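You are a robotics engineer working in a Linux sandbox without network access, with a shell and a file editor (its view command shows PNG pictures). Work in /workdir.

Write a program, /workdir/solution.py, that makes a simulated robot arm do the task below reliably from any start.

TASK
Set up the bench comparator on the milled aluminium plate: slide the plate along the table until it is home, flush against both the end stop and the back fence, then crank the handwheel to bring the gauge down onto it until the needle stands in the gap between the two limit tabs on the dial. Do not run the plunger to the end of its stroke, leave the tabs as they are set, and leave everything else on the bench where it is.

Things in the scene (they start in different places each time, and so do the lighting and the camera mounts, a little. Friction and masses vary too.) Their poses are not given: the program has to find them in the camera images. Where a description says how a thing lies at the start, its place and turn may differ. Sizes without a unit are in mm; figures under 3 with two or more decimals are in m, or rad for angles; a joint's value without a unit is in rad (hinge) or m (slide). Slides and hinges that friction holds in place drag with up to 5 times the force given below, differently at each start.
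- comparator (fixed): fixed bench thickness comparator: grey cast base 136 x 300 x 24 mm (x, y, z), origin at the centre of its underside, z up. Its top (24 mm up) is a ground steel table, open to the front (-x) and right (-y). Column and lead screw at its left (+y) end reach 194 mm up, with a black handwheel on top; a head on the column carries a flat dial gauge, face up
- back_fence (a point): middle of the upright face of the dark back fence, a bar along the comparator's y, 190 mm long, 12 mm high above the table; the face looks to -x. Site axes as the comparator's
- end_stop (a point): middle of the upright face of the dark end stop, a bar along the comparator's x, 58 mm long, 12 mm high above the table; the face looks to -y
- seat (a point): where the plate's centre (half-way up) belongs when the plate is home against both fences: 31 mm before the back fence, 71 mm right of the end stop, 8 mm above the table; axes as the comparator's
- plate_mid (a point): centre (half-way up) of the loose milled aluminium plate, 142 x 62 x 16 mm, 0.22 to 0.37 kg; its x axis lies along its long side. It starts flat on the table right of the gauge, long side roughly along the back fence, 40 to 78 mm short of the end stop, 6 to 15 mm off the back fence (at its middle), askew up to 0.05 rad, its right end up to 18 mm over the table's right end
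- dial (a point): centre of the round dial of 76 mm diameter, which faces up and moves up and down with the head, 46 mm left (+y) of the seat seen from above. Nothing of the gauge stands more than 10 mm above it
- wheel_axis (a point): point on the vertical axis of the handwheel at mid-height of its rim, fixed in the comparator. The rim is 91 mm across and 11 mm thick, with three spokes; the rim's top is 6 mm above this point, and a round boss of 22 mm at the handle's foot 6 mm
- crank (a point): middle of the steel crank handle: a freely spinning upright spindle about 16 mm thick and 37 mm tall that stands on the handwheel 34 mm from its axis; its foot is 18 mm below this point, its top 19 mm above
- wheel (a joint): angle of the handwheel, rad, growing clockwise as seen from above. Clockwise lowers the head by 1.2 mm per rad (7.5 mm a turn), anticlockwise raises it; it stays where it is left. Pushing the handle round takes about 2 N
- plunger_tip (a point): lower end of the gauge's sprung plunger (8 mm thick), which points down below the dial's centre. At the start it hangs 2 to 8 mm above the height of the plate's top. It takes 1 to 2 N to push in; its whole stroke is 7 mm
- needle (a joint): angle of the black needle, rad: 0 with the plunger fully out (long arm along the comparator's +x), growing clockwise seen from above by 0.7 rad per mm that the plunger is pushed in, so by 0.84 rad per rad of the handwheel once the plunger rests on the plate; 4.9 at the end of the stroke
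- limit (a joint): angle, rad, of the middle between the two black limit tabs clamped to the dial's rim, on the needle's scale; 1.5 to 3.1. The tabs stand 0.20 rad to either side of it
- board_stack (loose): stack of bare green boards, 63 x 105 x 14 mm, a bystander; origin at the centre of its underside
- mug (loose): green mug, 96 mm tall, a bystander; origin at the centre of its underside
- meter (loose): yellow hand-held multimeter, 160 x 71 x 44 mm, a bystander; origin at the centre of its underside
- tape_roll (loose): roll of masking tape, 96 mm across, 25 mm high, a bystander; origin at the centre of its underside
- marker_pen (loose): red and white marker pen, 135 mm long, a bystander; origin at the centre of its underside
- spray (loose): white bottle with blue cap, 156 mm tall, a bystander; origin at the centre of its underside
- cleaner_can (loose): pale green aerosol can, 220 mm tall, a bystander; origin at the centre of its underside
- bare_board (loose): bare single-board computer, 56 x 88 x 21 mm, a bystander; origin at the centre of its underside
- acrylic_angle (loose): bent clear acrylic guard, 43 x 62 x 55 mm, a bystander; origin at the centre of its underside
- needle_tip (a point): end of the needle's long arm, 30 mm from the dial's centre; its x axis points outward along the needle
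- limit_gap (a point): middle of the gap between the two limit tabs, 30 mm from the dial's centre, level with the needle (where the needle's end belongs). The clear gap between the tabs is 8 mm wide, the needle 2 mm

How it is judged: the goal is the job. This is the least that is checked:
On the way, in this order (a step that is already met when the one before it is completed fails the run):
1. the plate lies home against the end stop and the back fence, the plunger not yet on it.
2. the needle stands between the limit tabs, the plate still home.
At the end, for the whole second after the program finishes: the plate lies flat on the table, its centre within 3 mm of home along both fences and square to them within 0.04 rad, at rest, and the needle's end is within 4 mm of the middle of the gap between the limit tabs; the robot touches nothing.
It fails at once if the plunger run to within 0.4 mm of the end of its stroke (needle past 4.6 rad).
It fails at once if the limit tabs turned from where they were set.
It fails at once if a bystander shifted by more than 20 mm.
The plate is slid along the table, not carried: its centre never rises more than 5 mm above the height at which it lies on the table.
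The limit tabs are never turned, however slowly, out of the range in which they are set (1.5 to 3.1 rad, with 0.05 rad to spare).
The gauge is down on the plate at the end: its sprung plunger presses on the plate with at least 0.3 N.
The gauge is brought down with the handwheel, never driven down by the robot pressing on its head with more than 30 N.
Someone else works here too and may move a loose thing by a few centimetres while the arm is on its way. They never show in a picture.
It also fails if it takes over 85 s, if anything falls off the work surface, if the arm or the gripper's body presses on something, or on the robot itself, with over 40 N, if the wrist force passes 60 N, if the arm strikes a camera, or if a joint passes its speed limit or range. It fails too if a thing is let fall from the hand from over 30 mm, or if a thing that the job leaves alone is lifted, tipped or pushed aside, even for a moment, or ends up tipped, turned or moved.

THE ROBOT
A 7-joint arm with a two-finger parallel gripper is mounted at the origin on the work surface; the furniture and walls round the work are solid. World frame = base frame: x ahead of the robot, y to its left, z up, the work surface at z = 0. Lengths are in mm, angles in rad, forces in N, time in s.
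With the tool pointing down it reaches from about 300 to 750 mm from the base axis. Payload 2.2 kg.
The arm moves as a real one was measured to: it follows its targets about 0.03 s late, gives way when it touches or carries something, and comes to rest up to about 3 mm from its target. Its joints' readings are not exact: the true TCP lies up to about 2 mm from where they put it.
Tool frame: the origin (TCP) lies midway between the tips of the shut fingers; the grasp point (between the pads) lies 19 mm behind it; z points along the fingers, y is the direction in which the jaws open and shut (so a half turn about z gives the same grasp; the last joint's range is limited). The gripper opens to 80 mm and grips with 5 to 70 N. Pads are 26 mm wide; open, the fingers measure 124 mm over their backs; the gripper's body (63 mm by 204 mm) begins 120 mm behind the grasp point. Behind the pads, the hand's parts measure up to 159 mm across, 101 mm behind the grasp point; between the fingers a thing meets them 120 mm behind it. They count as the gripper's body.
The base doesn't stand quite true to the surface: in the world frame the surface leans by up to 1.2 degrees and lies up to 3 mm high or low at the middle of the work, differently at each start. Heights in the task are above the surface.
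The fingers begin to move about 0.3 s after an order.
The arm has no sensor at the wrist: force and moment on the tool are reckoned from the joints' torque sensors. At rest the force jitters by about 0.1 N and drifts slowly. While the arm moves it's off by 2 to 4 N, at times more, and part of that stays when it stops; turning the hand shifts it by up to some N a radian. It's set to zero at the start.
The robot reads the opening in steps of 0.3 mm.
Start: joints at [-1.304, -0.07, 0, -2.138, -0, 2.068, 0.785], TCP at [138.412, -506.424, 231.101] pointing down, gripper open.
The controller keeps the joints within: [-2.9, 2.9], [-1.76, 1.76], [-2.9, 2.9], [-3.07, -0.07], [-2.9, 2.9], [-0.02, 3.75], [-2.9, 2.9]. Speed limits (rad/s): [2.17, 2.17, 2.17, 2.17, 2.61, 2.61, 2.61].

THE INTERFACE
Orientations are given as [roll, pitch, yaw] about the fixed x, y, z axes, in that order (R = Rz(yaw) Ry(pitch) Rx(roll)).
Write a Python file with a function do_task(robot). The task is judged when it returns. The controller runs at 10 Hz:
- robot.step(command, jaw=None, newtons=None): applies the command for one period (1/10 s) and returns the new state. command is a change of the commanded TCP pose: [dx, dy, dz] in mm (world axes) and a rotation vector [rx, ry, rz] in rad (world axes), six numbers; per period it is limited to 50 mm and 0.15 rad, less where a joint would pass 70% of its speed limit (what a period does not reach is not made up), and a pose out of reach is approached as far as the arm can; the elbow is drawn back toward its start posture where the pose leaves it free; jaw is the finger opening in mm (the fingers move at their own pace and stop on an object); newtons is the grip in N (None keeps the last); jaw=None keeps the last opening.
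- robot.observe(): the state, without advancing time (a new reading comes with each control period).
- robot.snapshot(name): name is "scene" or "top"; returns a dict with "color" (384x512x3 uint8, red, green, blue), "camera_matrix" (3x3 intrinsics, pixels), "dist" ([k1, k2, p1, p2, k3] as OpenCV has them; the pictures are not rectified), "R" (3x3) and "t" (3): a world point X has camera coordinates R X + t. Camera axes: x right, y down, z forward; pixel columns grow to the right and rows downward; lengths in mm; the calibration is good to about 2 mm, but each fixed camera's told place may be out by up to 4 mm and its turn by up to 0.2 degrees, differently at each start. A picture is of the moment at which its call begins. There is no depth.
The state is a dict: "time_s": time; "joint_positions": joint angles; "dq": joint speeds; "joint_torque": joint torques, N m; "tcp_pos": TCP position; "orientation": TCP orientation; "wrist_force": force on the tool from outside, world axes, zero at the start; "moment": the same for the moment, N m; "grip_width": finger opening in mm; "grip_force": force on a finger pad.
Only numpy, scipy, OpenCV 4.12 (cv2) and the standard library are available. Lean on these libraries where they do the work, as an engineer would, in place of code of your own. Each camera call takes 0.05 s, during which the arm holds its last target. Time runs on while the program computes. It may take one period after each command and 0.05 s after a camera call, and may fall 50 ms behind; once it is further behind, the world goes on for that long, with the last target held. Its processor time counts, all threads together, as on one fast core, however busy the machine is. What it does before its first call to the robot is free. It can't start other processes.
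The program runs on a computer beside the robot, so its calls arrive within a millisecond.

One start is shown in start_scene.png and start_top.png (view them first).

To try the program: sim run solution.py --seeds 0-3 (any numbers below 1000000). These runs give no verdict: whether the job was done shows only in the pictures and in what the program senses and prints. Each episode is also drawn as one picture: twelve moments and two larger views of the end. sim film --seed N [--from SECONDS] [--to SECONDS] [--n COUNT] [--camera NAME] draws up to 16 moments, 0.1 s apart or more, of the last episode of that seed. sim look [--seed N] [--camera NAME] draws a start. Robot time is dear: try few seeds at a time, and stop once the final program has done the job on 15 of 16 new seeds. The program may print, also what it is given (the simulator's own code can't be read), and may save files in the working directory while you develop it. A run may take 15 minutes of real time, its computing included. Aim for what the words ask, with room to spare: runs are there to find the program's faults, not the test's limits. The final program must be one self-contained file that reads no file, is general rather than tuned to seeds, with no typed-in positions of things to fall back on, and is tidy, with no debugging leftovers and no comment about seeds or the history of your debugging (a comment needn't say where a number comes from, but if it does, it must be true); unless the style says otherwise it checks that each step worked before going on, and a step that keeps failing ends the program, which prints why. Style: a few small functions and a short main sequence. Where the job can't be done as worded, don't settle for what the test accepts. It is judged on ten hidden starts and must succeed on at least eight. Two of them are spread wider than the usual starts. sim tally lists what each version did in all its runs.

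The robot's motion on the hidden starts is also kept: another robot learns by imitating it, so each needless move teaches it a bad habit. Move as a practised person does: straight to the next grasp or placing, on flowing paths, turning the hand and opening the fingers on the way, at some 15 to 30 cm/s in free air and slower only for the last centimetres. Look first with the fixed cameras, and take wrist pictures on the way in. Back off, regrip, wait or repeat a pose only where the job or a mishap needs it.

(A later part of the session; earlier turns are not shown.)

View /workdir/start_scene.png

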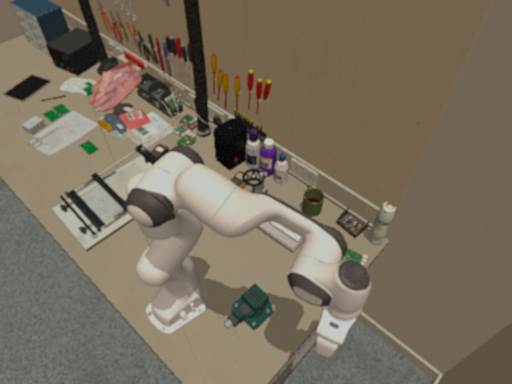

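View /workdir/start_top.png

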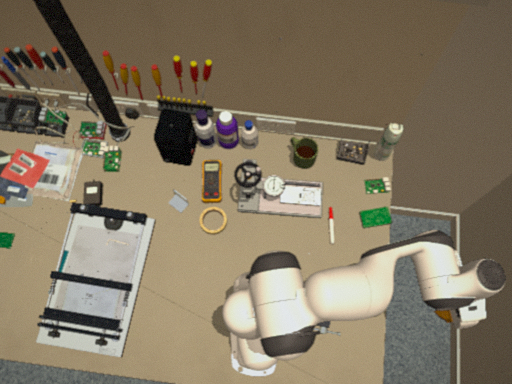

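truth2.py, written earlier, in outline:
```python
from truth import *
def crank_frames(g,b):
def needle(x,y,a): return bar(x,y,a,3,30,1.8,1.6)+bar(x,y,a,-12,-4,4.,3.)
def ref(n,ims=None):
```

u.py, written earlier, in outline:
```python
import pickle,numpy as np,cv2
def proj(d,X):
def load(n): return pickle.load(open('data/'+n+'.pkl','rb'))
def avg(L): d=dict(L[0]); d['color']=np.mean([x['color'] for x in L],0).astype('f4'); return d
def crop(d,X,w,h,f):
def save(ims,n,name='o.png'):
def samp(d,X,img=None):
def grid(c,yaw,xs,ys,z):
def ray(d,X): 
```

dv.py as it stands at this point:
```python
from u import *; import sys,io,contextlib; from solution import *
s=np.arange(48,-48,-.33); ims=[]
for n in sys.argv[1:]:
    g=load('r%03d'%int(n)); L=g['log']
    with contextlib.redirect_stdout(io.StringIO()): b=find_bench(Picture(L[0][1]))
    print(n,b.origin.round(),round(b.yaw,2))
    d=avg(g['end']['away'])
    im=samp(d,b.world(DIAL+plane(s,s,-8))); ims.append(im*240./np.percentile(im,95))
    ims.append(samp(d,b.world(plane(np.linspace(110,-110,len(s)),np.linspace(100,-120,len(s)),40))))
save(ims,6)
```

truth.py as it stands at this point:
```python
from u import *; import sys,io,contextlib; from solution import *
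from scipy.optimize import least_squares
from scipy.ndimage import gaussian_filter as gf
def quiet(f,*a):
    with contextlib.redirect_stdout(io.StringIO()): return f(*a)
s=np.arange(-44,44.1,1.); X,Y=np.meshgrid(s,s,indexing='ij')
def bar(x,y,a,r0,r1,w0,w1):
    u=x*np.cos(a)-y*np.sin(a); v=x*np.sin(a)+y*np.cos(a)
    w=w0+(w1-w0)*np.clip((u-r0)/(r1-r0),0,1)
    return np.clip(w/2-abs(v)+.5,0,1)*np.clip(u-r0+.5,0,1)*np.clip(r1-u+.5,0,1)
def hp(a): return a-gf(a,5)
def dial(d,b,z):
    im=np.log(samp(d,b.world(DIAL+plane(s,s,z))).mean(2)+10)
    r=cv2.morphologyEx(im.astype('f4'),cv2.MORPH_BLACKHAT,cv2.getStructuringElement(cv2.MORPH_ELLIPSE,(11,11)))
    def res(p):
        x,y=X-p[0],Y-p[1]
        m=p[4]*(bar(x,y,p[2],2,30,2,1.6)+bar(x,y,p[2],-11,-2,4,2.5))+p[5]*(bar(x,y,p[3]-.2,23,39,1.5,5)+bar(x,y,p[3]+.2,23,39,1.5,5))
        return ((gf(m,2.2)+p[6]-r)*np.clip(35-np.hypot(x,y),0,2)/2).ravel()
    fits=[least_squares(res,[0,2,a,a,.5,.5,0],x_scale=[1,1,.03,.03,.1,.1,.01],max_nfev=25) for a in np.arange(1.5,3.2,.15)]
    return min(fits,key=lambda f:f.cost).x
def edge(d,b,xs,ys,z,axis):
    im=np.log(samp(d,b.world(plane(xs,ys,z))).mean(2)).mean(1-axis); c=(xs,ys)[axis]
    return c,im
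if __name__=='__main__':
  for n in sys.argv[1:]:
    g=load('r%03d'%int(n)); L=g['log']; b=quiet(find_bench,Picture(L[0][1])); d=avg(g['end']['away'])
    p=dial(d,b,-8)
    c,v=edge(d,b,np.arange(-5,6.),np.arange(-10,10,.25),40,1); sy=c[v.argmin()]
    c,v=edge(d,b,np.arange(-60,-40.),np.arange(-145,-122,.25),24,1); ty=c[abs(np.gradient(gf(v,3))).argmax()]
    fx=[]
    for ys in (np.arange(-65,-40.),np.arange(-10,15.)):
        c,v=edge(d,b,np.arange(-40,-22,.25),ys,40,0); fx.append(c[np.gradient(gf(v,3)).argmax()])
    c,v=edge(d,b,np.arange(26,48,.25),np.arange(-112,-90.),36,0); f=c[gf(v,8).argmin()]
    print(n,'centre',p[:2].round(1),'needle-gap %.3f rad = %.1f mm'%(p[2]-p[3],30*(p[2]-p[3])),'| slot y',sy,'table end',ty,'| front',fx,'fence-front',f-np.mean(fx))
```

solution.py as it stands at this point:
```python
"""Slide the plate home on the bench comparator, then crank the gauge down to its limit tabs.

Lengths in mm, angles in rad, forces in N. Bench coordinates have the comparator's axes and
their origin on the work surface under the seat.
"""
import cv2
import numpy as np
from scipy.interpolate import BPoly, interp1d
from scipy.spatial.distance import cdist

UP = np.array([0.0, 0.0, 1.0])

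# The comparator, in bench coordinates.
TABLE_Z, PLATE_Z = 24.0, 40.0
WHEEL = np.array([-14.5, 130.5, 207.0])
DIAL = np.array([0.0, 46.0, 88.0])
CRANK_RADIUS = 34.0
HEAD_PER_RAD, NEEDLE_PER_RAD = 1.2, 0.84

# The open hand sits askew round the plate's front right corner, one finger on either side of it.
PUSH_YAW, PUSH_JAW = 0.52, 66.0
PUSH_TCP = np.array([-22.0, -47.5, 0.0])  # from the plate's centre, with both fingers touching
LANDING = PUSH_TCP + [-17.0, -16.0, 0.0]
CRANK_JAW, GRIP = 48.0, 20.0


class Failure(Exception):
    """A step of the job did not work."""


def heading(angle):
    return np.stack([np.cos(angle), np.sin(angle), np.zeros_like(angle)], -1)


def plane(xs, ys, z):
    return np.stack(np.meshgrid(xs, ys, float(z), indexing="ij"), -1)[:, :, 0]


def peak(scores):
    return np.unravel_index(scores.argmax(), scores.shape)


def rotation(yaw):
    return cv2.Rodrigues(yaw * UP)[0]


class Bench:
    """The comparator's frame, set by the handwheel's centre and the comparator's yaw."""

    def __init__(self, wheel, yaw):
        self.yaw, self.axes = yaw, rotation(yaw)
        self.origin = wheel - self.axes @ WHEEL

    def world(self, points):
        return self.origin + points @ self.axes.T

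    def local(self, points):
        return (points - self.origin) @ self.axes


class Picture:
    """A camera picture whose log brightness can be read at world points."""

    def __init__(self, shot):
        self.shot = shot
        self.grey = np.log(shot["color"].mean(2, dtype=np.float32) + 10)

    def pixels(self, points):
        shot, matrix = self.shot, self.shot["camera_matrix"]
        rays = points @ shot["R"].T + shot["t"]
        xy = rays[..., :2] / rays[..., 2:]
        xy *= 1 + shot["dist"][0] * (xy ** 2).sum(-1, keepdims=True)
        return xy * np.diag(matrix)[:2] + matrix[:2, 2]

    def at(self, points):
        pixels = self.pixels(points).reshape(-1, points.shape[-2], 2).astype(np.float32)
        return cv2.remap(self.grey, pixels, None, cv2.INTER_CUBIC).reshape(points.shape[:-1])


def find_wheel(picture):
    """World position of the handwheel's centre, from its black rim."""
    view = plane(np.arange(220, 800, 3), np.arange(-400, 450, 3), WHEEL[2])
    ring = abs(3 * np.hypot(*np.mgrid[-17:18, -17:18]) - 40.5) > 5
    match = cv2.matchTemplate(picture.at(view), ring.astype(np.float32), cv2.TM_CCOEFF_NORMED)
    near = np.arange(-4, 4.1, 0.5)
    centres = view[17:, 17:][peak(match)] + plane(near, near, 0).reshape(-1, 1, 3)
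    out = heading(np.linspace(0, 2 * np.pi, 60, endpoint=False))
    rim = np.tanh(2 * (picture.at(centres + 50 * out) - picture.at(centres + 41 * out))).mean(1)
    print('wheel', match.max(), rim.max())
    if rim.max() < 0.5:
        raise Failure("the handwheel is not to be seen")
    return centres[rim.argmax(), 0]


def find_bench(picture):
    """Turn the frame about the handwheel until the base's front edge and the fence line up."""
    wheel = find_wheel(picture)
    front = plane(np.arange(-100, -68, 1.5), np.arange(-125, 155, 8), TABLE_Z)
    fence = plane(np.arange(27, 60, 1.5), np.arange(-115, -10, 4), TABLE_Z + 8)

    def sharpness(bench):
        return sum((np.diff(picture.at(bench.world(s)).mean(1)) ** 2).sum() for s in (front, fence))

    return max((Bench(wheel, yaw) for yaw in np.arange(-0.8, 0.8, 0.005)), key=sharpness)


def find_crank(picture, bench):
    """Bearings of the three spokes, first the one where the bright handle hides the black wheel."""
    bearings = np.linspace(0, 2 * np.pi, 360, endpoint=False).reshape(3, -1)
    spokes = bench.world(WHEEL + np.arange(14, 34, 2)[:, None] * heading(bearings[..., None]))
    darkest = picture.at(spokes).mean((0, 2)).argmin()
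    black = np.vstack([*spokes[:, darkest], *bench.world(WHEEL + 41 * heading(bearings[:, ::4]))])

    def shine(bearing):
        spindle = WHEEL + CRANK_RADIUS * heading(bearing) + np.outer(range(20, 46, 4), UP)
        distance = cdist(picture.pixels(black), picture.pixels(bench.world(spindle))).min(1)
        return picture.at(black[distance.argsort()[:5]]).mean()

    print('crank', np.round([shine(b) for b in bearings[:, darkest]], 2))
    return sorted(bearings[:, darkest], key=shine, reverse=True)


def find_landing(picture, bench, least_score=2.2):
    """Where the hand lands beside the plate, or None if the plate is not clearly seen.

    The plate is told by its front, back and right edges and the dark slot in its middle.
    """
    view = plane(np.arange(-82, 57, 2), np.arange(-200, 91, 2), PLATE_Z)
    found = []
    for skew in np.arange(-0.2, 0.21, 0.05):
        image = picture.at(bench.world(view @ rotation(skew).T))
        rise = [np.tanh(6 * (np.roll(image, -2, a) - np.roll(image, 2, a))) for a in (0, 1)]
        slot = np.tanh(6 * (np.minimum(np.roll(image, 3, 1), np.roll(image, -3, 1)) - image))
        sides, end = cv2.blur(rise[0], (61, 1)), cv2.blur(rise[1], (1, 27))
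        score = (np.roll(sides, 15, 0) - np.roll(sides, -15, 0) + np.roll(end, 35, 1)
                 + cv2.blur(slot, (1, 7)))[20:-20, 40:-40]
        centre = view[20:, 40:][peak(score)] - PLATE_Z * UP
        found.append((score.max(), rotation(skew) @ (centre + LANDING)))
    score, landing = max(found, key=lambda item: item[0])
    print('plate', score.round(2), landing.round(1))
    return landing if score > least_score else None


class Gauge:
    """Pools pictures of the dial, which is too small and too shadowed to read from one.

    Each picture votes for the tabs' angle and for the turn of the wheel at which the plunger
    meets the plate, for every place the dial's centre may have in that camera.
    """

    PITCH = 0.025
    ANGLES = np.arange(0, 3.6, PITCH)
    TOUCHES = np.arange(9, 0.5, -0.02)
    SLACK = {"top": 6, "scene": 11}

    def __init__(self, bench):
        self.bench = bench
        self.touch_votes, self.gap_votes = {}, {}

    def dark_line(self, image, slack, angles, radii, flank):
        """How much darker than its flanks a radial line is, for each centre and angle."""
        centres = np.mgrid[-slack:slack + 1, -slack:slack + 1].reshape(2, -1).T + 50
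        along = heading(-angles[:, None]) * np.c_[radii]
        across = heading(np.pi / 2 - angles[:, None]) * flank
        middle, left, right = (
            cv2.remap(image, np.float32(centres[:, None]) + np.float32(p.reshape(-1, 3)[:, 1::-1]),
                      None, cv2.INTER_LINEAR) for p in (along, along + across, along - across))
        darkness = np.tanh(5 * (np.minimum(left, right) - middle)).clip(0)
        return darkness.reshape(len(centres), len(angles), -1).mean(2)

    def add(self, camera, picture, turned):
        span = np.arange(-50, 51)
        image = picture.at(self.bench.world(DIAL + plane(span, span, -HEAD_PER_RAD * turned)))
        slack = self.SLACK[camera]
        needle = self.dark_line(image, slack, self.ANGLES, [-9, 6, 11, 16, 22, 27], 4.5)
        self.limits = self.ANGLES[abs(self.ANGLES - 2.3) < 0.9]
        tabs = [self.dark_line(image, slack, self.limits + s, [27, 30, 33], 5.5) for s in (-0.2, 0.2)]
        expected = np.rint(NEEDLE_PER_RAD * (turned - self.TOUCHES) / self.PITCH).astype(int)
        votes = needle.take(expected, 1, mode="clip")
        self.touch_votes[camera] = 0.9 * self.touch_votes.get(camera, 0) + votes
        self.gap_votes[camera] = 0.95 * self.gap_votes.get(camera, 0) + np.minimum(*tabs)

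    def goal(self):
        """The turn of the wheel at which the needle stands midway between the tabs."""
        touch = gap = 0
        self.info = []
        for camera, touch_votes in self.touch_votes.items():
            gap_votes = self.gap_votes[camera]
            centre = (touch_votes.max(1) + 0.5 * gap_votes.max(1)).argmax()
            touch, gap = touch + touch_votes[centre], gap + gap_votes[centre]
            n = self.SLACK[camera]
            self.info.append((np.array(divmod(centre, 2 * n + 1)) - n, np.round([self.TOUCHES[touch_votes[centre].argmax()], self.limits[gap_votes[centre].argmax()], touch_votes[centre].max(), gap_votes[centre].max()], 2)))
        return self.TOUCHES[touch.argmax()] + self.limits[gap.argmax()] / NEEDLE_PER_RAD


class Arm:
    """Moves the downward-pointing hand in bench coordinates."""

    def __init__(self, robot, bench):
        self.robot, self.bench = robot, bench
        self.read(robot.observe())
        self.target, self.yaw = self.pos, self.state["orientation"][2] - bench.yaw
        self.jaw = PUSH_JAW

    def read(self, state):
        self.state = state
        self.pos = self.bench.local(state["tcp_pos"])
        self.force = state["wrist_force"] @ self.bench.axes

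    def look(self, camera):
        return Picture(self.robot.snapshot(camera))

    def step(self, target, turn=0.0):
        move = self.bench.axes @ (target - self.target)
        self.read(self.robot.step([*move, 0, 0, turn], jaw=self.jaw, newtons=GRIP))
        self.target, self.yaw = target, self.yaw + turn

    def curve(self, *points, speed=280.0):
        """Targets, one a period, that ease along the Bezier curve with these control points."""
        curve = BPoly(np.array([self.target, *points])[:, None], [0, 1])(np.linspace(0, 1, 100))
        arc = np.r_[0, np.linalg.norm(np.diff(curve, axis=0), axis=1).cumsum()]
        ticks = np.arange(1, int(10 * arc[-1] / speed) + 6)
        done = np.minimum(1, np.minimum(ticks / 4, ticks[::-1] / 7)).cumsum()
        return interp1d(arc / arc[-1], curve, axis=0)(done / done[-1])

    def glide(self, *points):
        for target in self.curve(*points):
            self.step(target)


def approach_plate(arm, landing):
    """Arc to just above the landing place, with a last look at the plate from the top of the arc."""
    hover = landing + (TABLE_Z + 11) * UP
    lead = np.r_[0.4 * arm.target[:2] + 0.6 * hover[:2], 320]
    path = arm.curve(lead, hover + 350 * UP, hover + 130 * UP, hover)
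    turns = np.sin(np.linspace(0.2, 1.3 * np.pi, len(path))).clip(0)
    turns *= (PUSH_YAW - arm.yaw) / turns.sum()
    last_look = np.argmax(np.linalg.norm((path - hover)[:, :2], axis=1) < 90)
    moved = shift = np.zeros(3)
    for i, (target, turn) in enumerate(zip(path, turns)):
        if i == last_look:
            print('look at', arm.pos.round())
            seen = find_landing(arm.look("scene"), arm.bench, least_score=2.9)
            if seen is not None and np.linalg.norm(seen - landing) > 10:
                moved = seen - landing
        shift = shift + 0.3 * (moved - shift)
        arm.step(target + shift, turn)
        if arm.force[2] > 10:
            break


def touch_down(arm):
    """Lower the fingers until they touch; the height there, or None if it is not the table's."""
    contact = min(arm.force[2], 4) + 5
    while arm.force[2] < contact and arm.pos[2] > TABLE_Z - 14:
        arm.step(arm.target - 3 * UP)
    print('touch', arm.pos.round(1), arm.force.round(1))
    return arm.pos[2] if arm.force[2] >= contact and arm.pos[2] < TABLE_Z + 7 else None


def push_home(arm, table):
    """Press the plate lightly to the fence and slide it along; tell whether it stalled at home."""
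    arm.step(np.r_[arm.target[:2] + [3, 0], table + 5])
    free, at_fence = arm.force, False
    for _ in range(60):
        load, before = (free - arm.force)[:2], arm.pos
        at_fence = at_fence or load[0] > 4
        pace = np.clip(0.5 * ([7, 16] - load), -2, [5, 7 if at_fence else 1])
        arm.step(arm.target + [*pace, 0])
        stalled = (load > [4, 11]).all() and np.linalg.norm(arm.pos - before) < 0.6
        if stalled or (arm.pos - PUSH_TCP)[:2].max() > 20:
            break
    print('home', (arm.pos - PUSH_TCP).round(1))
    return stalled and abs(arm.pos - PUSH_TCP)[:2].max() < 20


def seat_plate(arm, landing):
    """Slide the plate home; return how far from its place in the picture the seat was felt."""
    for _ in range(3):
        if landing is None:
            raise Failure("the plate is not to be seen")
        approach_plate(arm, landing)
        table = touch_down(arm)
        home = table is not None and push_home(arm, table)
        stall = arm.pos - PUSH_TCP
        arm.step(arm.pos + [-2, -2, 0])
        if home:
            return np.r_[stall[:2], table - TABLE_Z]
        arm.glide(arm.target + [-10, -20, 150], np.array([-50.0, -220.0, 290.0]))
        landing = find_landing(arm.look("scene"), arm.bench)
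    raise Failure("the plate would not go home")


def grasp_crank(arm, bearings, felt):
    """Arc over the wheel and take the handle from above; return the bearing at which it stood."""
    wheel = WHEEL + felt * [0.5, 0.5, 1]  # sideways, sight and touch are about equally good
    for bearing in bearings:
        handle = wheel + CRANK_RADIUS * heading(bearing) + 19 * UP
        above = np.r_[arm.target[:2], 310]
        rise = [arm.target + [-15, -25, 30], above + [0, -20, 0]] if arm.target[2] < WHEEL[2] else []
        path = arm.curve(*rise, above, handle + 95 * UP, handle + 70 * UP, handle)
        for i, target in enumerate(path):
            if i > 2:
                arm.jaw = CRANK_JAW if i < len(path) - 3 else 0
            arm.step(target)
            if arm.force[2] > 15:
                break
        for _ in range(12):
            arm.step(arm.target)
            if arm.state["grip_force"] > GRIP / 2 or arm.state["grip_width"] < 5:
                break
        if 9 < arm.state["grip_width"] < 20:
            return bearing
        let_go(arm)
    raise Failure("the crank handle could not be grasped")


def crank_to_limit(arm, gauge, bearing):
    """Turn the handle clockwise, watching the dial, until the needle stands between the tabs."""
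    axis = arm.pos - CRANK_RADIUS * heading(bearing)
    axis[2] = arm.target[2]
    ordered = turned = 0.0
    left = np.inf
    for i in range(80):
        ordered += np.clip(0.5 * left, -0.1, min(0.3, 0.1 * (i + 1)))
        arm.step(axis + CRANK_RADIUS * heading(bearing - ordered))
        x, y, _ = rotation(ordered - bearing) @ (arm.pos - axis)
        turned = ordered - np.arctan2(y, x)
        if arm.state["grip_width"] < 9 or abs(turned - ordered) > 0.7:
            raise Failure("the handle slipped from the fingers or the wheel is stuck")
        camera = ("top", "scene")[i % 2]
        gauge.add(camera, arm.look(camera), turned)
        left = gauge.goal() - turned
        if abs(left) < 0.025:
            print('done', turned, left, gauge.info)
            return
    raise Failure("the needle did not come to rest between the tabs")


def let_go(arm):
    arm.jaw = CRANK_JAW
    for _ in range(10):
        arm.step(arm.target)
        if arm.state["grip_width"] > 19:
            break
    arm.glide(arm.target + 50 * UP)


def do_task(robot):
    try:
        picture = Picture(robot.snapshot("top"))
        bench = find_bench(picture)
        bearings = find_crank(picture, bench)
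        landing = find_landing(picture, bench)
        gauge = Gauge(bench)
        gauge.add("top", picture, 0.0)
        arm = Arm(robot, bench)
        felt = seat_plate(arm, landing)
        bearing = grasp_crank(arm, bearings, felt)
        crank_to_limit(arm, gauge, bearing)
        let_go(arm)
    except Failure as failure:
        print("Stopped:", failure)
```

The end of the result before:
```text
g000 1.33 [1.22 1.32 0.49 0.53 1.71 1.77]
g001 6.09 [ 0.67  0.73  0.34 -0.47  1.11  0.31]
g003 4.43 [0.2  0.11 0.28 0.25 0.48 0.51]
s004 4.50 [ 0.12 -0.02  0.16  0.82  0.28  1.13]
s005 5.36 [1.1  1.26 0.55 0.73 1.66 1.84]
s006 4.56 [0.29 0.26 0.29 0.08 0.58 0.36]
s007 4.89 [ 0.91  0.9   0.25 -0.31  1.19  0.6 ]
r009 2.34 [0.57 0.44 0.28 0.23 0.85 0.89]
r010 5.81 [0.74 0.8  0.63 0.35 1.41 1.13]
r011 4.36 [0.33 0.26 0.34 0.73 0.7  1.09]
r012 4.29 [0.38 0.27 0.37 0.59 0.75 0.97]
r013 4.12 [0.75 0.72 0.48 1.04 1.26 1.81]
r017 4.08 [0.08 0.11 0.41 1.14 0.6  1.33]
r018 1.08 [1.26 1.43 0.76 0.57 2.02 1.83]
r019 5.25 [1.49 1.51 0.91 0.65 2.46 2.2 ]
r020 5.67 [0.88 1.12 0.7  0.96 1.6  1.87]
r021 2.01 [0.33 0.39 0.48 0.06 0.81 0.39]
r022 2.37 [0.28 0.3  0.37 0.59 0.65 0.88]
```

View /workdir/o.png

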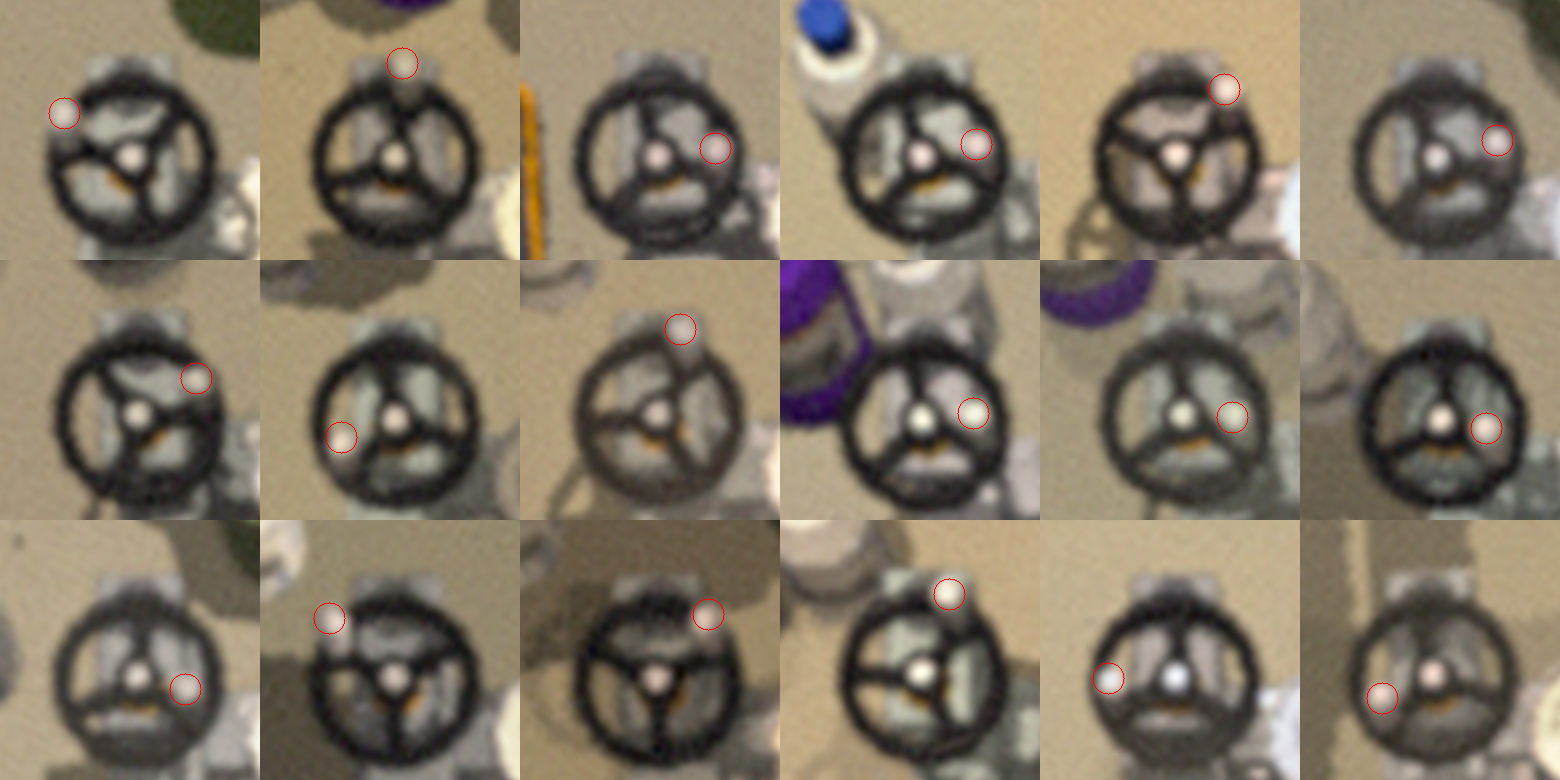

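```bash
cd /workdir; cp solution.py sol_dbg.py; cat > solution.py <<'E'
"""Slide the plate home on the bench comparator, then crank the gauge down to its limit tabs.

Lengths in mm, angles in rad, forces in N. Bench coordinates have the comparator's axes and
their origin on the work surface under the seat.
"""
import cv2
import numpy as np
from scipy.interpolate import BPoly, interp1d
from scipy.spatial.distance import cdist

UP = np.array([0.0, 0.0, 1.0])

# The comparator's own build, in bench coordinates.
TABLE_Z, PLATE_Z = 24.0, 40.0
WHEEL = np.array([-14.5, 130.5, 207.0])
DIAL = np.array([0.0, 46.0, 88.0])
CRANK_RADIUS = 34.0
HEAD_PER_RAD, NEEDLE_PER_RAD = 1.2, 0.84

# The open hand sits askew round the plate's front right corner, one finger on either side of it.
PUSH_YAW, PUSH_JAW = 0.52, 66.0
PUSH_TCP = np.array([-22.0, -47.5, 0.0])  # from the plate's centre, with both fingers touching
LANDING = PUSH_TCP + [-17.0, -16.0, 0.0]
FENCE_FORCE, STOP_FORCE = 7.0, 16.0
CRANK_JAW, GRIP = 48.0, 20.0


class Failure(Exception):
    """A step of the job did not work."""


def heading(angle):
    return np.stack([np.cos(angle), np.sin(angle), np.zeros_like(angle)], -1)


def rotation(yaw):
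    return cv2.Rodrigues(yaw * UP)[0]


def plane(xs, ys, z):
    return np.stack(np.meshgrid(xs, ys, float(z), indexing="ij"), -1)[:, :, 0]


def peak(scores):
    return np.unravel_index(scores.argmax(), scores.shape)


class Bench:
    """The comparator's frame, set by the handwheel's centre and the comparator's yaw."""

    def __init__(self, wheel, yaw):
        self.yaw, self.axes = yaw, rotation(yaw)
        self.origin = wheel - self.axes @ WHEEL

    def world(self, points):
        return self.origin + points @ self.axes.T

    def local(self, points):
        return (points - self.origin) @ self.axes


class Picture:
    """A camera picture whose log brightness can be read at world points."""

    def __init__(self, shot):
        self.shot = shot
        self.grey = np.log(shot["color"].mean(2, dtype=np.float32) + 10)

    def pixels(self, points):
        shot, matrix = self.shot, self.shot["camera_matrix"]
        rays = points @ shot["R"].T + shot["t"]
        xy = rays[..., :2] / rays[..., 2:]
        xy *= 1 + shot["dist"][0] * (xy ** 2).sum(-1, keepdims=True)
        return xy * np.diag(matrix)[:2] + matrix[:2, 2]

    def at(self, points):
        pixels = self.pixels(points).reshape(-1, points.shape[-2], 2).astype(np.float32)
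        return cv2.remap(self.grey, pixels, None, cv2.INTER_CUBIC).reshape(points.shape[:-1])


def find_wheel(picture):
    """World position of the handwheel's centre, from its black rim."""
    view = plane(np.arange(220, 800, 3), np.arange(-400, 450, 3), WHEEL[2])
    ring = abs(3 * np.hypot(*np.mgrid[-17:18, -17:18]) - 40.5) > 5
    match = cv2.matchTemplate(picture.at(view), ring.astype(np.float32), cv2.TM_CCOEFF_NORMED)
    near = np.arange(-4, 4.1, 0.5)
    centres = view[17:, 17:][peak(match)] + plane(near, near, 0).reshape(-1, 1, 3)
    out = heading(np.linspace(0, 2 * np.pi, 60, endpoint=False))
    rim = np.tanh(2 * (picture.at(centres + 50 * out) - picture.at(centres + 41 * out))).mean(1)
    if rim.max() < 0.5:
        raise Failure("the handwheel is not to be seen")
    return centres[rim.argmax(), 0]


def find_bench(picture):
    """Turn the frame about the handwheel until the base's front edge and the fence line up."""
    wheel = find_wheel(picture)
    front = plane(np.arange(-100, -68, 1.5), np.arange(-125, 155, 8), TABLE_Z)
    fence = plane(np.arange(27, 60, 1.5), np.arange(-115, -10, 4), TABLE_Z + 8)

    def sharpness(bench):
        profiles = (picture.at(bench.world(strip)).mean(1) for strip in (front, fence))
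        return sum((np.diff(profile) ** 2).sum() for profile in profiles)

    return max((Bench(wheel, yaw) for yaw in np.arange(-0.8, 0.8, 0.005)), key=sharpness)


def find_crank(picture, bench):
    """Bearings of the wheel's three spokes, the likeliest to carry the handle first."""
    bearings = np.linspace(0, 2 * np.pi, 360, endpoint=False).reshape(3, -1)
    spokes = bench.world(WHEEL + np.arange(14, 34, 2)[:, None] * heading(bearings[..., None]))
    darkest = picture.at(spokes).mean((0, 2)).argmin()
    out = heading(bearings.ravel()[::4])
    black = np.vstack([*spokes[:, darkest], bench.world(WHEEL + 41 * out)])

    def shine(bearing):
        """The steel handle hides part of the black wheel, and its top is a bright spot."""
        foot = bench.world(WHEEL + CRANK_RADIUS * heading(bearing))
        spindle = foot + np.outer(range(18, 43, 4), UP)
        hidden = black[cdist(picture.pixels(black), picture.pixels(spindle)).min(1).argsort()[:5]]
        top, around = (np.median(picture.at(spindle[-1] + r * out)) for r in (3, 12))
        return picture.at(hidden).mean() + top + (top - around) / 2

    return sorted(bearings[:, darkest], key=shine, reverse=True)


def find_landing(picture, bench, least_score=2.2):
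    """Where the hand lands beside the plate, or None if the plate is not clearly seen.

    The plate's front, back and right edges and the dark slot in its middle score up to 1 each.
    """
    view = plane(np.arange(-82, 57, 2), np.arange(-200, 91, 2), PLATE_Z)
    found = []
    for skew in np.arange(-0.2, 0.21, 0.05):
        image = picture.at(bench.world(view @ rotation(skew).T))
        rise = [np.tanh(6 * (np.roll(image, -2, a) - np.roll(image, 2, a))) for a in (0, 1)]
        slot = np.tanh(6 * (np.minimum(np.roll(image, 3, 1), np.roll(image, -3, 1)) - image))
        sides, end = cv2.blur(rise[0], (61, 1)), cv2.blur(rise[1], (1, 27))
        scores = (np.roll(sides, 15, 0) - np.roll(sides, -15, 0) + np.roll(end, 35, 1)
                  + cv2.blur(slot, (1, 7)))[20:-20, 40:-40]
        centre = view[20:, 40:][peak(scores)] - PLATE_Z * UP
        found.append((scores.max(), rotation(skew) @ (centre + LANDING)))
    score, landing = max(found, key=lambda item: item[0])
    return landing if score > least_score else None


def radial_darkness(image, slack, angles, radii, flank):
    """How much darker than both its flanks a radial line is, per trial centre and clockwise angle.

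    The image has 1 mm pixels; the trial centres lie within `slack` of its middle.
    """
    centres = np.mgrid[-slack:slack + 1, -slack:slack + 1].reshape(2, -1).T + len(image) // 2
    along = heading(-angles[:, None]) * np.c_[radii]
    across = heading(np.pi / 2 - angles[:, None]) * flank
    middle, left, right = (
        cv2.remap(image, np.float32(centres[:, None] + points.reshape(-1, 3)[:, 1::-1]), None,
                  cv2.INTER_LINEAR) for points in (along, along + across, along - across))
    darkness = np.tanh(5 * (np.minimum(left, right) - middle)).clip(0)
    return darkness.reshape(len(centres), len(angles), -1).mean(2)


class Gauge:
    """Pools pictures of the dial, which is too small and too often shadowed to read from one.

    Each picture votes for the tabs' angle and for the turn of the wheel at which the plunger
    meets the plate, for every place that the dial's centre may have in that camera.
    """

    PITCH = 0.025
    NEEDLES = np.arange(0, 3.8, PITCH)
    LIMITS = np.arange(1.4, 3.21, PITCH)
    TOUCHES = np.arange(11, 0.5, -0.02)  # latest first, so that a tie means "not yet"
    SLACK = {"top": 7, "scene": 12}

    def __init__(self, bench):
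        self.bench = bench
        self.touch_votes, self.limit_votes = {}, {}

    def add(self, camera, picture, turned):
        span, slack = np.arange(-52, 53), self.SLACK[camera]
        image = picture.at(self.bench.world(DIAL + plane(span, span, -HEAD_PER_RAD * turned)))
        needle = radial_darkness(image, slack, self.NEEDLES, [-9, 6, 11, 16, 22, 27], 4.5)
        tabs = [radial_darkness(image, slack, self.LIMITS + side, [27, 30, 33], 5.5)
                for side in (-0.2, 0.2)]
        expected = np.rint(NEEDLE_PER_RAD * (turned - self.TOUCHES) / self.PITCH).astype(int)
        votes = needle.take(expected, 1, mode="clip")
        self.touch_votes[camera] = 0.9 * self.touch_votes.get(camera, 0) + votes
        self.limit_votes[camera] = 0.95 * self.limit_votes.get(camera, 0) + np.minimum(*tabs)

    def goal(self):
        """The wheel's turn that puts the needle midway between the tabs, and the votes for it."""
        touch = limit = 0
        for camera, touch_votes in self.touch_votes.items():
            limit_votes = self.limit_votes[camera]
            centre = (touch_votes.max(1) + 0.5 * limit_votes.max(1)).argmax()
            touch, limit = touch + touch_votes[centre], limit + limit_votes[centre]
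        turn = self.TOUCHES[touch.argmax()] + self.LIMITS[limit.argmax()] / NEEDLE_PER_RAD
        return turn, min(touch.max(), limit.max())


class Arm:
    """Moves the downward-pointing hand in bench coordinates."""

    def __init__(self, robot, bench):
        self.robot, self.bench, self.jaw = robot, bench, PUSH_JAW
        self.read(robot.observe())
        self.target, self.yaw = self.pos, self.state["orientation"][2] - bench.yaw

    def read(self, state):
        self.state = state
        self.pos = self.bench.local(state["tcp_pos"])
        self.force = state["wrist_force"] @ self.bench.axes

    def look(self, camera):
        return Picture(self.robot.snapshot(camera))

    def step(self, target, turn=0.0):
        move = self.bench.axes @ (target - self.target)
        self.read(self.robot.step([*move, 0, 0, turn], jaw=self.jaw, newtons=GRIP))
        self.target, self.yaw = target, self.yaw + turn

    def curve(self, *points, speed=280.0):
        """Targets, one a period, that ease along the Bezier curve with these control points."""
        curve = BPoly(np.array([self.target, *points])[:, None], [0, 1])(np.linspace(0, 1, 100))
        arc = np.r_[0, np.linalg.norm(np.diff(curve, axis=0), axis=1).cumsum()]
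        ticks = np.arange(1, int(10 * arc[-1] / speed) + 6)
        done = np.minimum(1, np.minimum(ticks / 4, ticks[::-1] / 7)).cumsum()
        return interp1d(arc / arc[-1], curve, axis=0)(done / done[-1])

    def glide(self, *points):
        for target in self.curve(*points):
            self.step(target)

    def hold_until(self, condition):
        for _ in range(12):
            if condition(self.state):
                break
            self.step(self.target)


def approach_plate(arm, landing):
    """Arc to just above the landing place, with a last look at the plate from the arc's top."""
    hover = landing + (TABLE_Z + 11) * UP
    lead = np.r_[0.4 * arm.target[:2] + 0.6 * hover[:2], 320]
    path = arm.curve(lead, hover + 350 * UP, hover + 130 * UP, hover)
    strides = np.linalg.norm(np.diff([arm.target, *path], axis=0), axis=1)
    turns = strides * np.clip((path[:, 2] - 60) / 150, 0, 1)
    turns *= (PUSH_YAW - arm.yaw) / turns.sum()
    last_look = np.argmax(np.linalg.norm((path - hover)[:, :2], axis=1) < 90)
    moved = shift = np.zeros(3)
    for i, (target, turn) in enumerate(zip(path, turns)):
        if i == last_look:
            seen = find_landing(arm.look("scene"), arm.bench, least_score=2.9)
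            if seen is not None and np.linalg.norm(seen - landing) > 12:
                moved = seen - landing
        shift = shift + 0.3 * (moved - shift)
        arm.step(target + shift, turn)
        if arm.force[2] > 8 and arm.pos[2] < PLATE_Z + 15:
            break


def touch_down(arm):
    """Lower the fingers until they touch; the height there, or None if it is not the table's."""
    contact = min(arm.force[2], 4) + 4
    while arm.force[2] < contact:
        if arm.pos[2] < TABLE_Z - 11:
            return None
        arm.step(arm.target - 3 * UP)
    return arm.pos[2] if arm.pos[2] < TABLE_Z + 9 else None


def push_home(arm, table):
    """Press the plate to the fence and slide it along; tell whether it stalled at the seat."""
    arm.step(np.r_[arm.target[:2] + [3, 0], table + 5])
    wanted, free, at_fence = np.array([FENCE_FORCE, STOP_FORCE]), arm.force, False
    for _ in range(60):
        load, before = (free - arm.force)[:2], arm.pos
        at_fence = at_fence or load[0] > 0.6 * FENCE_FORCE
        pace = np.clip(0.5 * (wanted - load), -2, [5, 7 if at_fence else 1])
        arm.step(arm.target + [*pace, 0])
        past_seat = (arm.pos - PUSH_TCP)[:2]
        if (load > 0.7 * wanted).all() and np.linalg.norm(arm.pos - before) < 0.6:
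            return abs(past_seat).max() < 18
        if past_seat.max() > 18:
            break
    return False


def seat_plate(arm, landing):
    """Slide the plate home; return how far from where it was seen the seat was felt."""
    for _ in range(3):
        if landing is None:
            raise Failure("the plate is not to be seen")
        approach_plate(arm, landing)
        table = touch_down(arm)
        home = table is not None and push_home(arm, table)
        stall = arm.pos - PUSH_TCP
        arm.step(arm.pos + [-2, -2, 0])
        if home:
            return np.r_[stall[:2], table - TABLE_Z]
        clear_of_view = np.array([-50.0, -220.0, 290.0])
        arm.glide(arm.target + [-10, -20, 150], clear_of_view)
        landing = find_landing(arm.look("scene"), arm.bench)
    raise Failure("the plate would not go home")


def grasp_crank(arm, bearings, felt):
    """Arc over the wheel and take the handle from above; return the bearing at which it stood."""
    wheel = WHEEL + felt * [0.5, 0.5, 1]  # sideways, sight and touch count alike
    rise = [arm.target + [-15, -25, 30], np.r_[arm.target[:2] + [0, -20], 310]]
    for bearing in bearings:
        handle = wheel + CRANK_RADIUS * heading(bearing) + 19 * UP
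        above = np.r_[arm.target[:2], 310]
        path = arm.curve(*rise, above, handle + 95 * UP, handle + 70 * UP, handle)
        for i, target in enumerate(path):
            if i > 2:
                arm.jaw = CRANK_JAW if i < len(path) - 5 else 0
            arm.step(target)
            if arm.force[2] > 15:
                break
        arm.hold_until(lambda state: state["grip_force"] > GRIP / 2 or state["grip_width"] < 5)
        if 9 < arm.state["grip_width"] < 20:
            return bearing
        let_go(arm)
        rise = []
    raise Failure("the crank handle could not be grasped")


def crank_to_limit(arm, gauge, bearing):
    """Turn the handle clockwise, watching the dial, until the needle stands between the tabs."""
    axis = np.r_[arm.pos[:2], arm.target[2]] - CRANK_RADIUS * heading(bearing)
    ordered, left = 0.0, np.inf
    for i in range(100):
        ordered += np.clip(0.45 * left, -0.1, min(0.3, 0.1 * (i + 1)))
        arm.step(axis + CRANK_RADIUS * heading(bearing - ordered))
        x, y, _ = rotation(ordered - bearing) @ (arm.pos - axis)
        turned = ordered - np.arctan2(y, x)
        if arm.state["grip_width"] < 9 or abs(turned - ordered) > 0.8:
            raise Failure("the handle slipped from the fingers or the wheel is stuck")
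        if turned > gauge.TOUCHES[0] + 2:
            raise Failure("the needle does not follow the wheel")
        camera = ("top", "scene")[i % 2]
        gauge.add(camera, arm.look(camera), turned)
        goal, votes = gauge.goal()
        if i > 5 and votes < 0.5:
            raise Failure("the dial cannot be read")
        left = goal - turned
        if abs(left) < 0.025:
            return
    raise Failure("the needle did not come to rest between the tabs")


def let_go(arm):
    """Take the load off the handle, open the fingers and lift them clear of it."""
    arm.jaw = CRANK_JAW
    arm.step(arm.pos)
    arm.hold_until(lambda state: state["grip_width"] > 19)
    if arm.state["grip_width"] <= 19:
        raise Failure("the fingers would not open")
    arm.glide(arm.target + 50 * UP)


def do_task(robot):
    try:
        picture = Picture(robot.snapshot("top"))
        bench = find_bench(picture)
        bearings = find_crank(picture, bench)
        gauge = Gauge(bench)
        gauge.add("top", picture, 0.0)
        arm = Arm(robot, bench)
        felt = seat_plate(arm, find_landing(picture, bench))
        bearing = grasp_crank(arm, bearings, felt)
        crank_to_limit(arm, gauge, bearing)
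        let_go(arm)
        print("Done: the plate is home and the needle stands between the tabs.")
    except Failure as failure:
        print("Stopped:", failure)
E
sed -i 's/from solution import/from sol_dbg import/' truth.py
cat > t4.py <<'E'
from truth2 import crank_frames
from u import *; from solution import *; import sol_dbg,time
from truth import quiet
for n in ['g000','g001','g003','s004','s005','s006','s007']+['r%03d'%i for i in(9,10,11,12,13,17,18,19,20,21,22)]:
    g=load(n); d=g['top'][0] if n[0]=='g' else g['first']['top'][0] if n[0]=='s' else g['log'][0][1]
    p=Picture(d); b=find_bench(p)
    view = plane(np.arange(220, 800, 3), np.arange(-400, 450, 3), WHEEL[2]); ring = abs(3 * np.hypot(*np.mgrid[-17:18, -17:18]) - 40.5) > 5
    m=cv2.matchTemplate(p.at(view), ring.astype(np.float32), cv2.TM_CCOEFF_NORMED); i,j=peak(m); m1=m.max(); m[max(0,i-6):i+7,max(0,j-6):j+7]=0
    print(n,'wheel %.2f/%.2f'%(m1,m.max()),'crank same',find_crank(p,b)[0]==quiet(sol_dbg.find_crank,p,b)[0],end=' ')
    if n[0]=='r':
        fr,t,c=crank_frames(g,b); G=Gauge(b); G.add('top',p,0.); V=[];Lf=[];T=[]
        for f,tt in zip(fr,t):
            t0=time.process_time();G.add(f[0].strip('x'),Picture(f[1]),tt); a,v=G.goal(); T.append(time.process_time()-t0); V.append(v); Lf.append(a-tt)
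        print('minvotes %.1f'%min(V[6:]),'left',np.round(Lf[-8:],2),'min early %.1f'%min(Lf[:-8]),'cpu %.3f'%max(T),end='')
    print()
E
OMP_NUM_THREADS=1 python3 t4.py
```

```text
g000 wheel 0.57/0.38 crank same True 
g001 wheel 0.53/0.35 crank same True 
g003 wheel 0.59/0.32 crank same True 
s004 wheel 0.60/0.38 crank same True 
s005 wheel 0.52/0.34 crank same True 
s006 wheel 0.57/0.46 crank same True 
s007 wheel 0.57/0.35 crank same True 
r009 wheel 0.55/0.47 crank same True minvotes 2.1 left [0.69 0.59 0.36 0.28 0.14 0.08 0.01 0.01] min early 0.9 cpu 0.040
r010 wheel 0.57/0.32 crank same True minvotes 2.9 left [ 1.73  1.4   1.12  0.82  0.56  0.26  0.03 -0.02] min early 2.0 cpu 0.037
r011 wheel 0.59/0.40 crank same True minvotes 2.4 left [1.07 0.76 0.47 0.21 0.08 0.05 0.04 0.01] min early 1.4 cpu 0.036
r012 wheel 0.63/0.36 crank same True minvotes 2.0 left [ 0.64  0.36  0.14  0.08  0.06  0.01  0.   -0.04] min early 0.9 cpu 0.036
r013 wheel 0.61/0.29 crank same True minvotes 3.4 left [1.73 1.51 1.22 0.92 0.63 0.33 0.08 0.02] min early 2.1 cpu 0.042
r017 wheel 0.57/0.41 crank same True minvotes 3.4 left [1.87 1.56 1.31 1.   0.73 0.39 0.14 0.02] min early 2.2 cpu 0.040
r018 wheel 0.54/0.29 crank same True minvotes 4.2 left [0.83 0.54 0.29 0.14 0.09 0.08 0.06 0.02] min early 1.1 cpu 0.037
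r019 wheel 0.50/0.39 crank same True minvotes 2.6 left [ 1.79  1.53  1.2   0.91  0.63  0.28  0.03 -0.02] min early 2.0 cpu 0.035
r020 wheel 0.55/0.43 crank same True minvotes 3.8 left [1.93 1.67 1.37 1.08 0.77 0.48 0.2  0.03] min early 2.2 cpu 0.037
r021 wheel 0.53/0.38 crank same True minvotes 3.7 left [ 1.75  1.44  1.16  0.89  0.59  0.29  0.05 -0.01] min early 2.0 cpu 0.038
r022 wheel 0.57/0.30 crank same True minvotes 3.0 left [ 1.68  1.39  1.1   0.79  0.55  0.26  0.05 -0.01] min early 2.0 cpu 0.038
```

```bash
cd /workdir; python3 - <<'E'
s=open('solution.py').read()
s=s.replace('''    near = np.arange(-4, 4.1, 0.5)
    centres = view[17:, 17:][peak(match)] + plane(near, near, 0).reshape(-1, 1, 3)
''','''    summits = match * (match == cv2.dilate(match, np.ones((11, 11))))
    likely = view[17:-17, 17:-17].reshape(-1, 3)[summits.ravel().argsort()[-5:]]
    near = np.arange(-4, 4.1, 0.5)
    centres = (likely[:, None, None] + plane(near, near, 0)).reshape(-1, 1, 3)
''').replace("rim.max() < 0.5","rim.max() < 0.6")
s=s.replace('''def peak(scores):
    return np.unravel_index(scores.argmax(), scores.shape)


''','').replace("centre = view[20:, 40:][peak(scores)] - PLATE_Z * UP","centre = view[20:-20, 40:-40].reshape(-1, 3)[scores.argmax()] - PLATE_Z * UP")
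open('solution.py','w').write(s)
E
cat > t5.py <<'E'
from u import *; import sol_dbg; from truth import quiet
exec(open('solution.py').read().replace("    if rim.max() < 0.6","    print(rim.reshape(5,-1).max(1).round(2),end=' ')\n    if rim.max() < 0.6"))
for n in ['g000','g001','g003','s004','s005','s006','s007']+['r%03d'%i for i in(9,10,11,12,13,17,18,19,20,21,22)]:
    g=load(n); d=g['top'][0] if n[0]=='g' else g['first']['top'][0] if n[0]=='s' else g['log'][0][1]
    p=Picture(d); b=find_bench(p); print(n,b.origin-quiet(sol_dbg.find_bench,p).origin,find_landing(p,b)-quiet(sol_dbg.find_landing,p,b))
E
python3 t5.py
mk(){ cat > $1 <<E
exec(open('dev.py').read())
_fl,_fc,_n=find_landing,find_crank,[0]
def find_landing(*a,**k):
    r=_fl(*a,**k); _n[0]+=1; print('landing',_n[0],r)
    return r+np.array($2) if _n[0]==1 else None if _n[0]==2 and $3 else r
def find_crank(*a):
    r=_fc(*a); return [r[1],r[0],r[2]] if $4 else r
E
}
mk f1.py [28,0,0.] True True; mk f2.py [0,-32,0.] True False; mk f3.py [0,30,0.] False False
sim run f1.py --seeds 30; sim run f2.py --seeds 31; sim run f3.py --seeds 32; python3 dv.py 23 24 25; python3 truth.py 23 24 25 | cut -d'|' -f2-
```

View /workdir/o.png

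```text
[0.2  0.18 0.02 0.26 0.88] g000 [0. 0. 0.] [0. 0. 0.]
[0.17 0.05 0.14 0.27 0.95] g001 [0. 0. 0.] [0. 0. 0.]
[0.2  0.41 0.14 0.23 0.91] g003 [0. 0. 0.] [0. 0. 0.]
[0.1  0.1  0.21 0.23 0.96] s004 [0. 0. 0.] [0. 0. 0.]
[0.19 0.2  0.15 0.13 0.89] s005 [0. 0. 0.] [0. 0. 0.]
[0.01 0.15 0.16 0.33 0.89] s006 [0. 0. 0.] [0. 0. 0.]
[0.15 0.17 0.19 0.11 0.91] s007 [0. 0. 0.] [0. 0. 0.]
[0.15 0.41 0.07 0.52 0.96] r009 [0. 0. 0.] [0. 0. 0.]
[0.29 0.22 0.2  0.18 0.86] r010 [0. 0. 0.] [0. 0. 0.]
[0.17 0.1  0.13 0.23 0.89] r011 [0. 0. 0.] [0. 0. 0.]
[ 0.33 -0.01  0.16  0.17  0.88] r012 [0. 0. 0.] [0. 0. 0.]
[0.45 0.41 0.13 0.3  0.96] r013 [0. 0. 0.] [0. 0. 0.]
[0.13 0.09 0.11 0.28 0.9 ] r017 [0. 0. 0.] [0. 0. 0.]
[0.19 0.1  0.04 0.46 0.87] r018 [0. 0. 0.] [0. 0. 0.]
[0.44 0.04 0.28 0.41 0.84] r019 [0. 0. 0.] [0. 0. 0.]
[0.15 0.13 0.17 0.27 0.91] r020 [0. 0. 0.] [0. 0. 0.]
[0.15 0.18 0.22 0.33 0.89] r021 [0. 0. 0.] [0. 0. 0.]
[0.14 0.14 0.12 0.27 0.89] r022 [0. 0. 0.] [0. 0. 0.]
seed 30: ran (20.94 s, 0.09 s of it while the program computed)
  peaks (forces smoothed over 0.04 s; joint_speed as a share of its limit): {'wrist_N': 14.36, 'joint_speed': 0.48}
  printed:
    landing 1 [ -47.  -119.5    0. ]
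    landing 2 [ -39.  -119.5    0. ]
    landing 3 [ -39.  -121.5    0. ]
    landing 4 None
    Done: the plate is home and the needle stands between the tabs.
    LOG 23
seed 30 drawn, picture: /workdir/pics/film_24_30.png
1 run
seed 31: ran (19.43 s, 0.08 s of it while the program computed)
  peaks (forces smoothed over 0.04 s; joint_speed as a share of its limit): {'wrist_N': 14.26, 'joint_speed': 0.41}
  printed:
    landing 1 [ -45.  -137.5    0. ]
    landing 2 [ -53.  -139.5    0. ]
    landing 3 [ -53.  -139.5    0. ]
    landing 4 [ -53.  -139.5    0. ]
    Done: the plate is home and the needle stands between the tabs.
    LOG 24
seed 31 drawn, picture: /workdir/pics/film_25_31.png
1 run
seed 32: ran (15.69 s, 0.09 s of it while the program computed)
  peaks (forces smoothed over 0.04 s; joint_speed as a share of its limit): {'wrist_N': 14.16, 'joint_speed': 0.53}
  printed:
    landing 1 [ -47.  -107.5    0. ]
    landing 2 [ -51.  -117.5    0. ]
    Done: the plate is home and the needle stands between the tabs.
    LOG 25
seed 32 drawn, picture: /workdir/pics/film_26_32.png
1 run
23 [496. -12.   0.] 0.17
24 [451. -53.   0.] -0.05
25 [476.  47.   0.] -0.13
 slot y 9.75 table end -129.75 | front [np.float64(-30.25), np.float64(-31.0)] fence-front 64.625
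 slot y 1.5 table end -126.75 | front [np.float64(-29.5), np.float64(-29.75)] fence-front 64.125
 slot y 0.75 table end -143.25 | front [np.float64(-30.25), np.float64(-31.0)] fence-front 64.125
```

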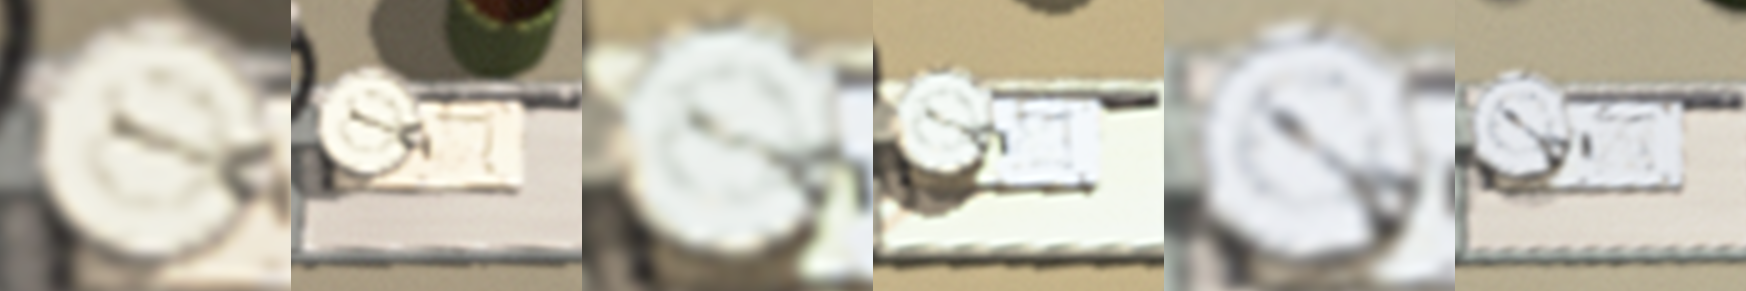

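```bash
cd /workdir; python3 - <<'E'
s=open('solution.py').read()
s=s.replace('''    """Lower the fingers until they touch; the height there, or None if it is not the table's."""''','''    """Lower the fingers to the table and return its height, or None if they land on the plate."""''')
s=s.replace('''        if arm.pos[2] < TABLE_Z - 11:
            return None
''','''        if arm.pos[2] < TABLE_Z - 9:  # both fingers are beyond the table's edge
            return TABLE_Z + 2
''')
open('solution.py','w').write(s)
E
sim run solution.py --seeds 100-103; sim film --seed 100 --from 80 --n 1 --camera top; python3 -c "
import cv2,glob,os
f=max(glob.glob('pics/part*'),key=os.path.getmtime);print(f,cv2.imread(f).shape)"
```

```text
seed 100: ran (13.7 s, 0.05 s of it while the program computed)
  peaks (forces smoothed over 0.04 s; joint_speed as a share of its limit): {'wrist_N': 15.16, 'joint_speed': 0.32}
  printed:
    Done: the plate is home and the needle stands between the tabs.
seed 101: ran (12.9 s)
  peaks (forces smoothed over 0.04 s; joint_speed as a share of its limit): {'wrist_N': 15.54, 'joint_speed': 0.34}
  printed:
    Done: the plate is home and the needle stands between the tabs.
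seed 102: ran (15.6 s, 0.05 s of it while the program computed)
  peaks (forces smoothed over 0.04 s; joint_speed as a share of its limit): {'wrist_N': 12.95, 'joint_speed': 0.34}
  printed:
    Done: the plate is home and the needle stands between the tabs.
seed 103: ran (14.9 s, 0.05 s of it while the program computed)
  peaks (forces smoothed over 0.04 s; joint_speed as a share of its limit): {'wrist_N': 13.73, 'joint_speed': 0.38}
  printed:
    Done: the plate is home and the needle stands between the tabs.
seed 100 drawn, picture: /workdir/pics/film_30_100.png
seed 101 drawn, picture: /workdir/pics/film_30_101.png
seed 102 drawn, picture: /workdir/pics/film_30_102.png
seed 103 drawn, picture: /workdir/pics/film_30_103.png
4 run
picture: /workdir/pics/part_2_100.png
pics/part_2_100.png (450, 1200, 3)
```

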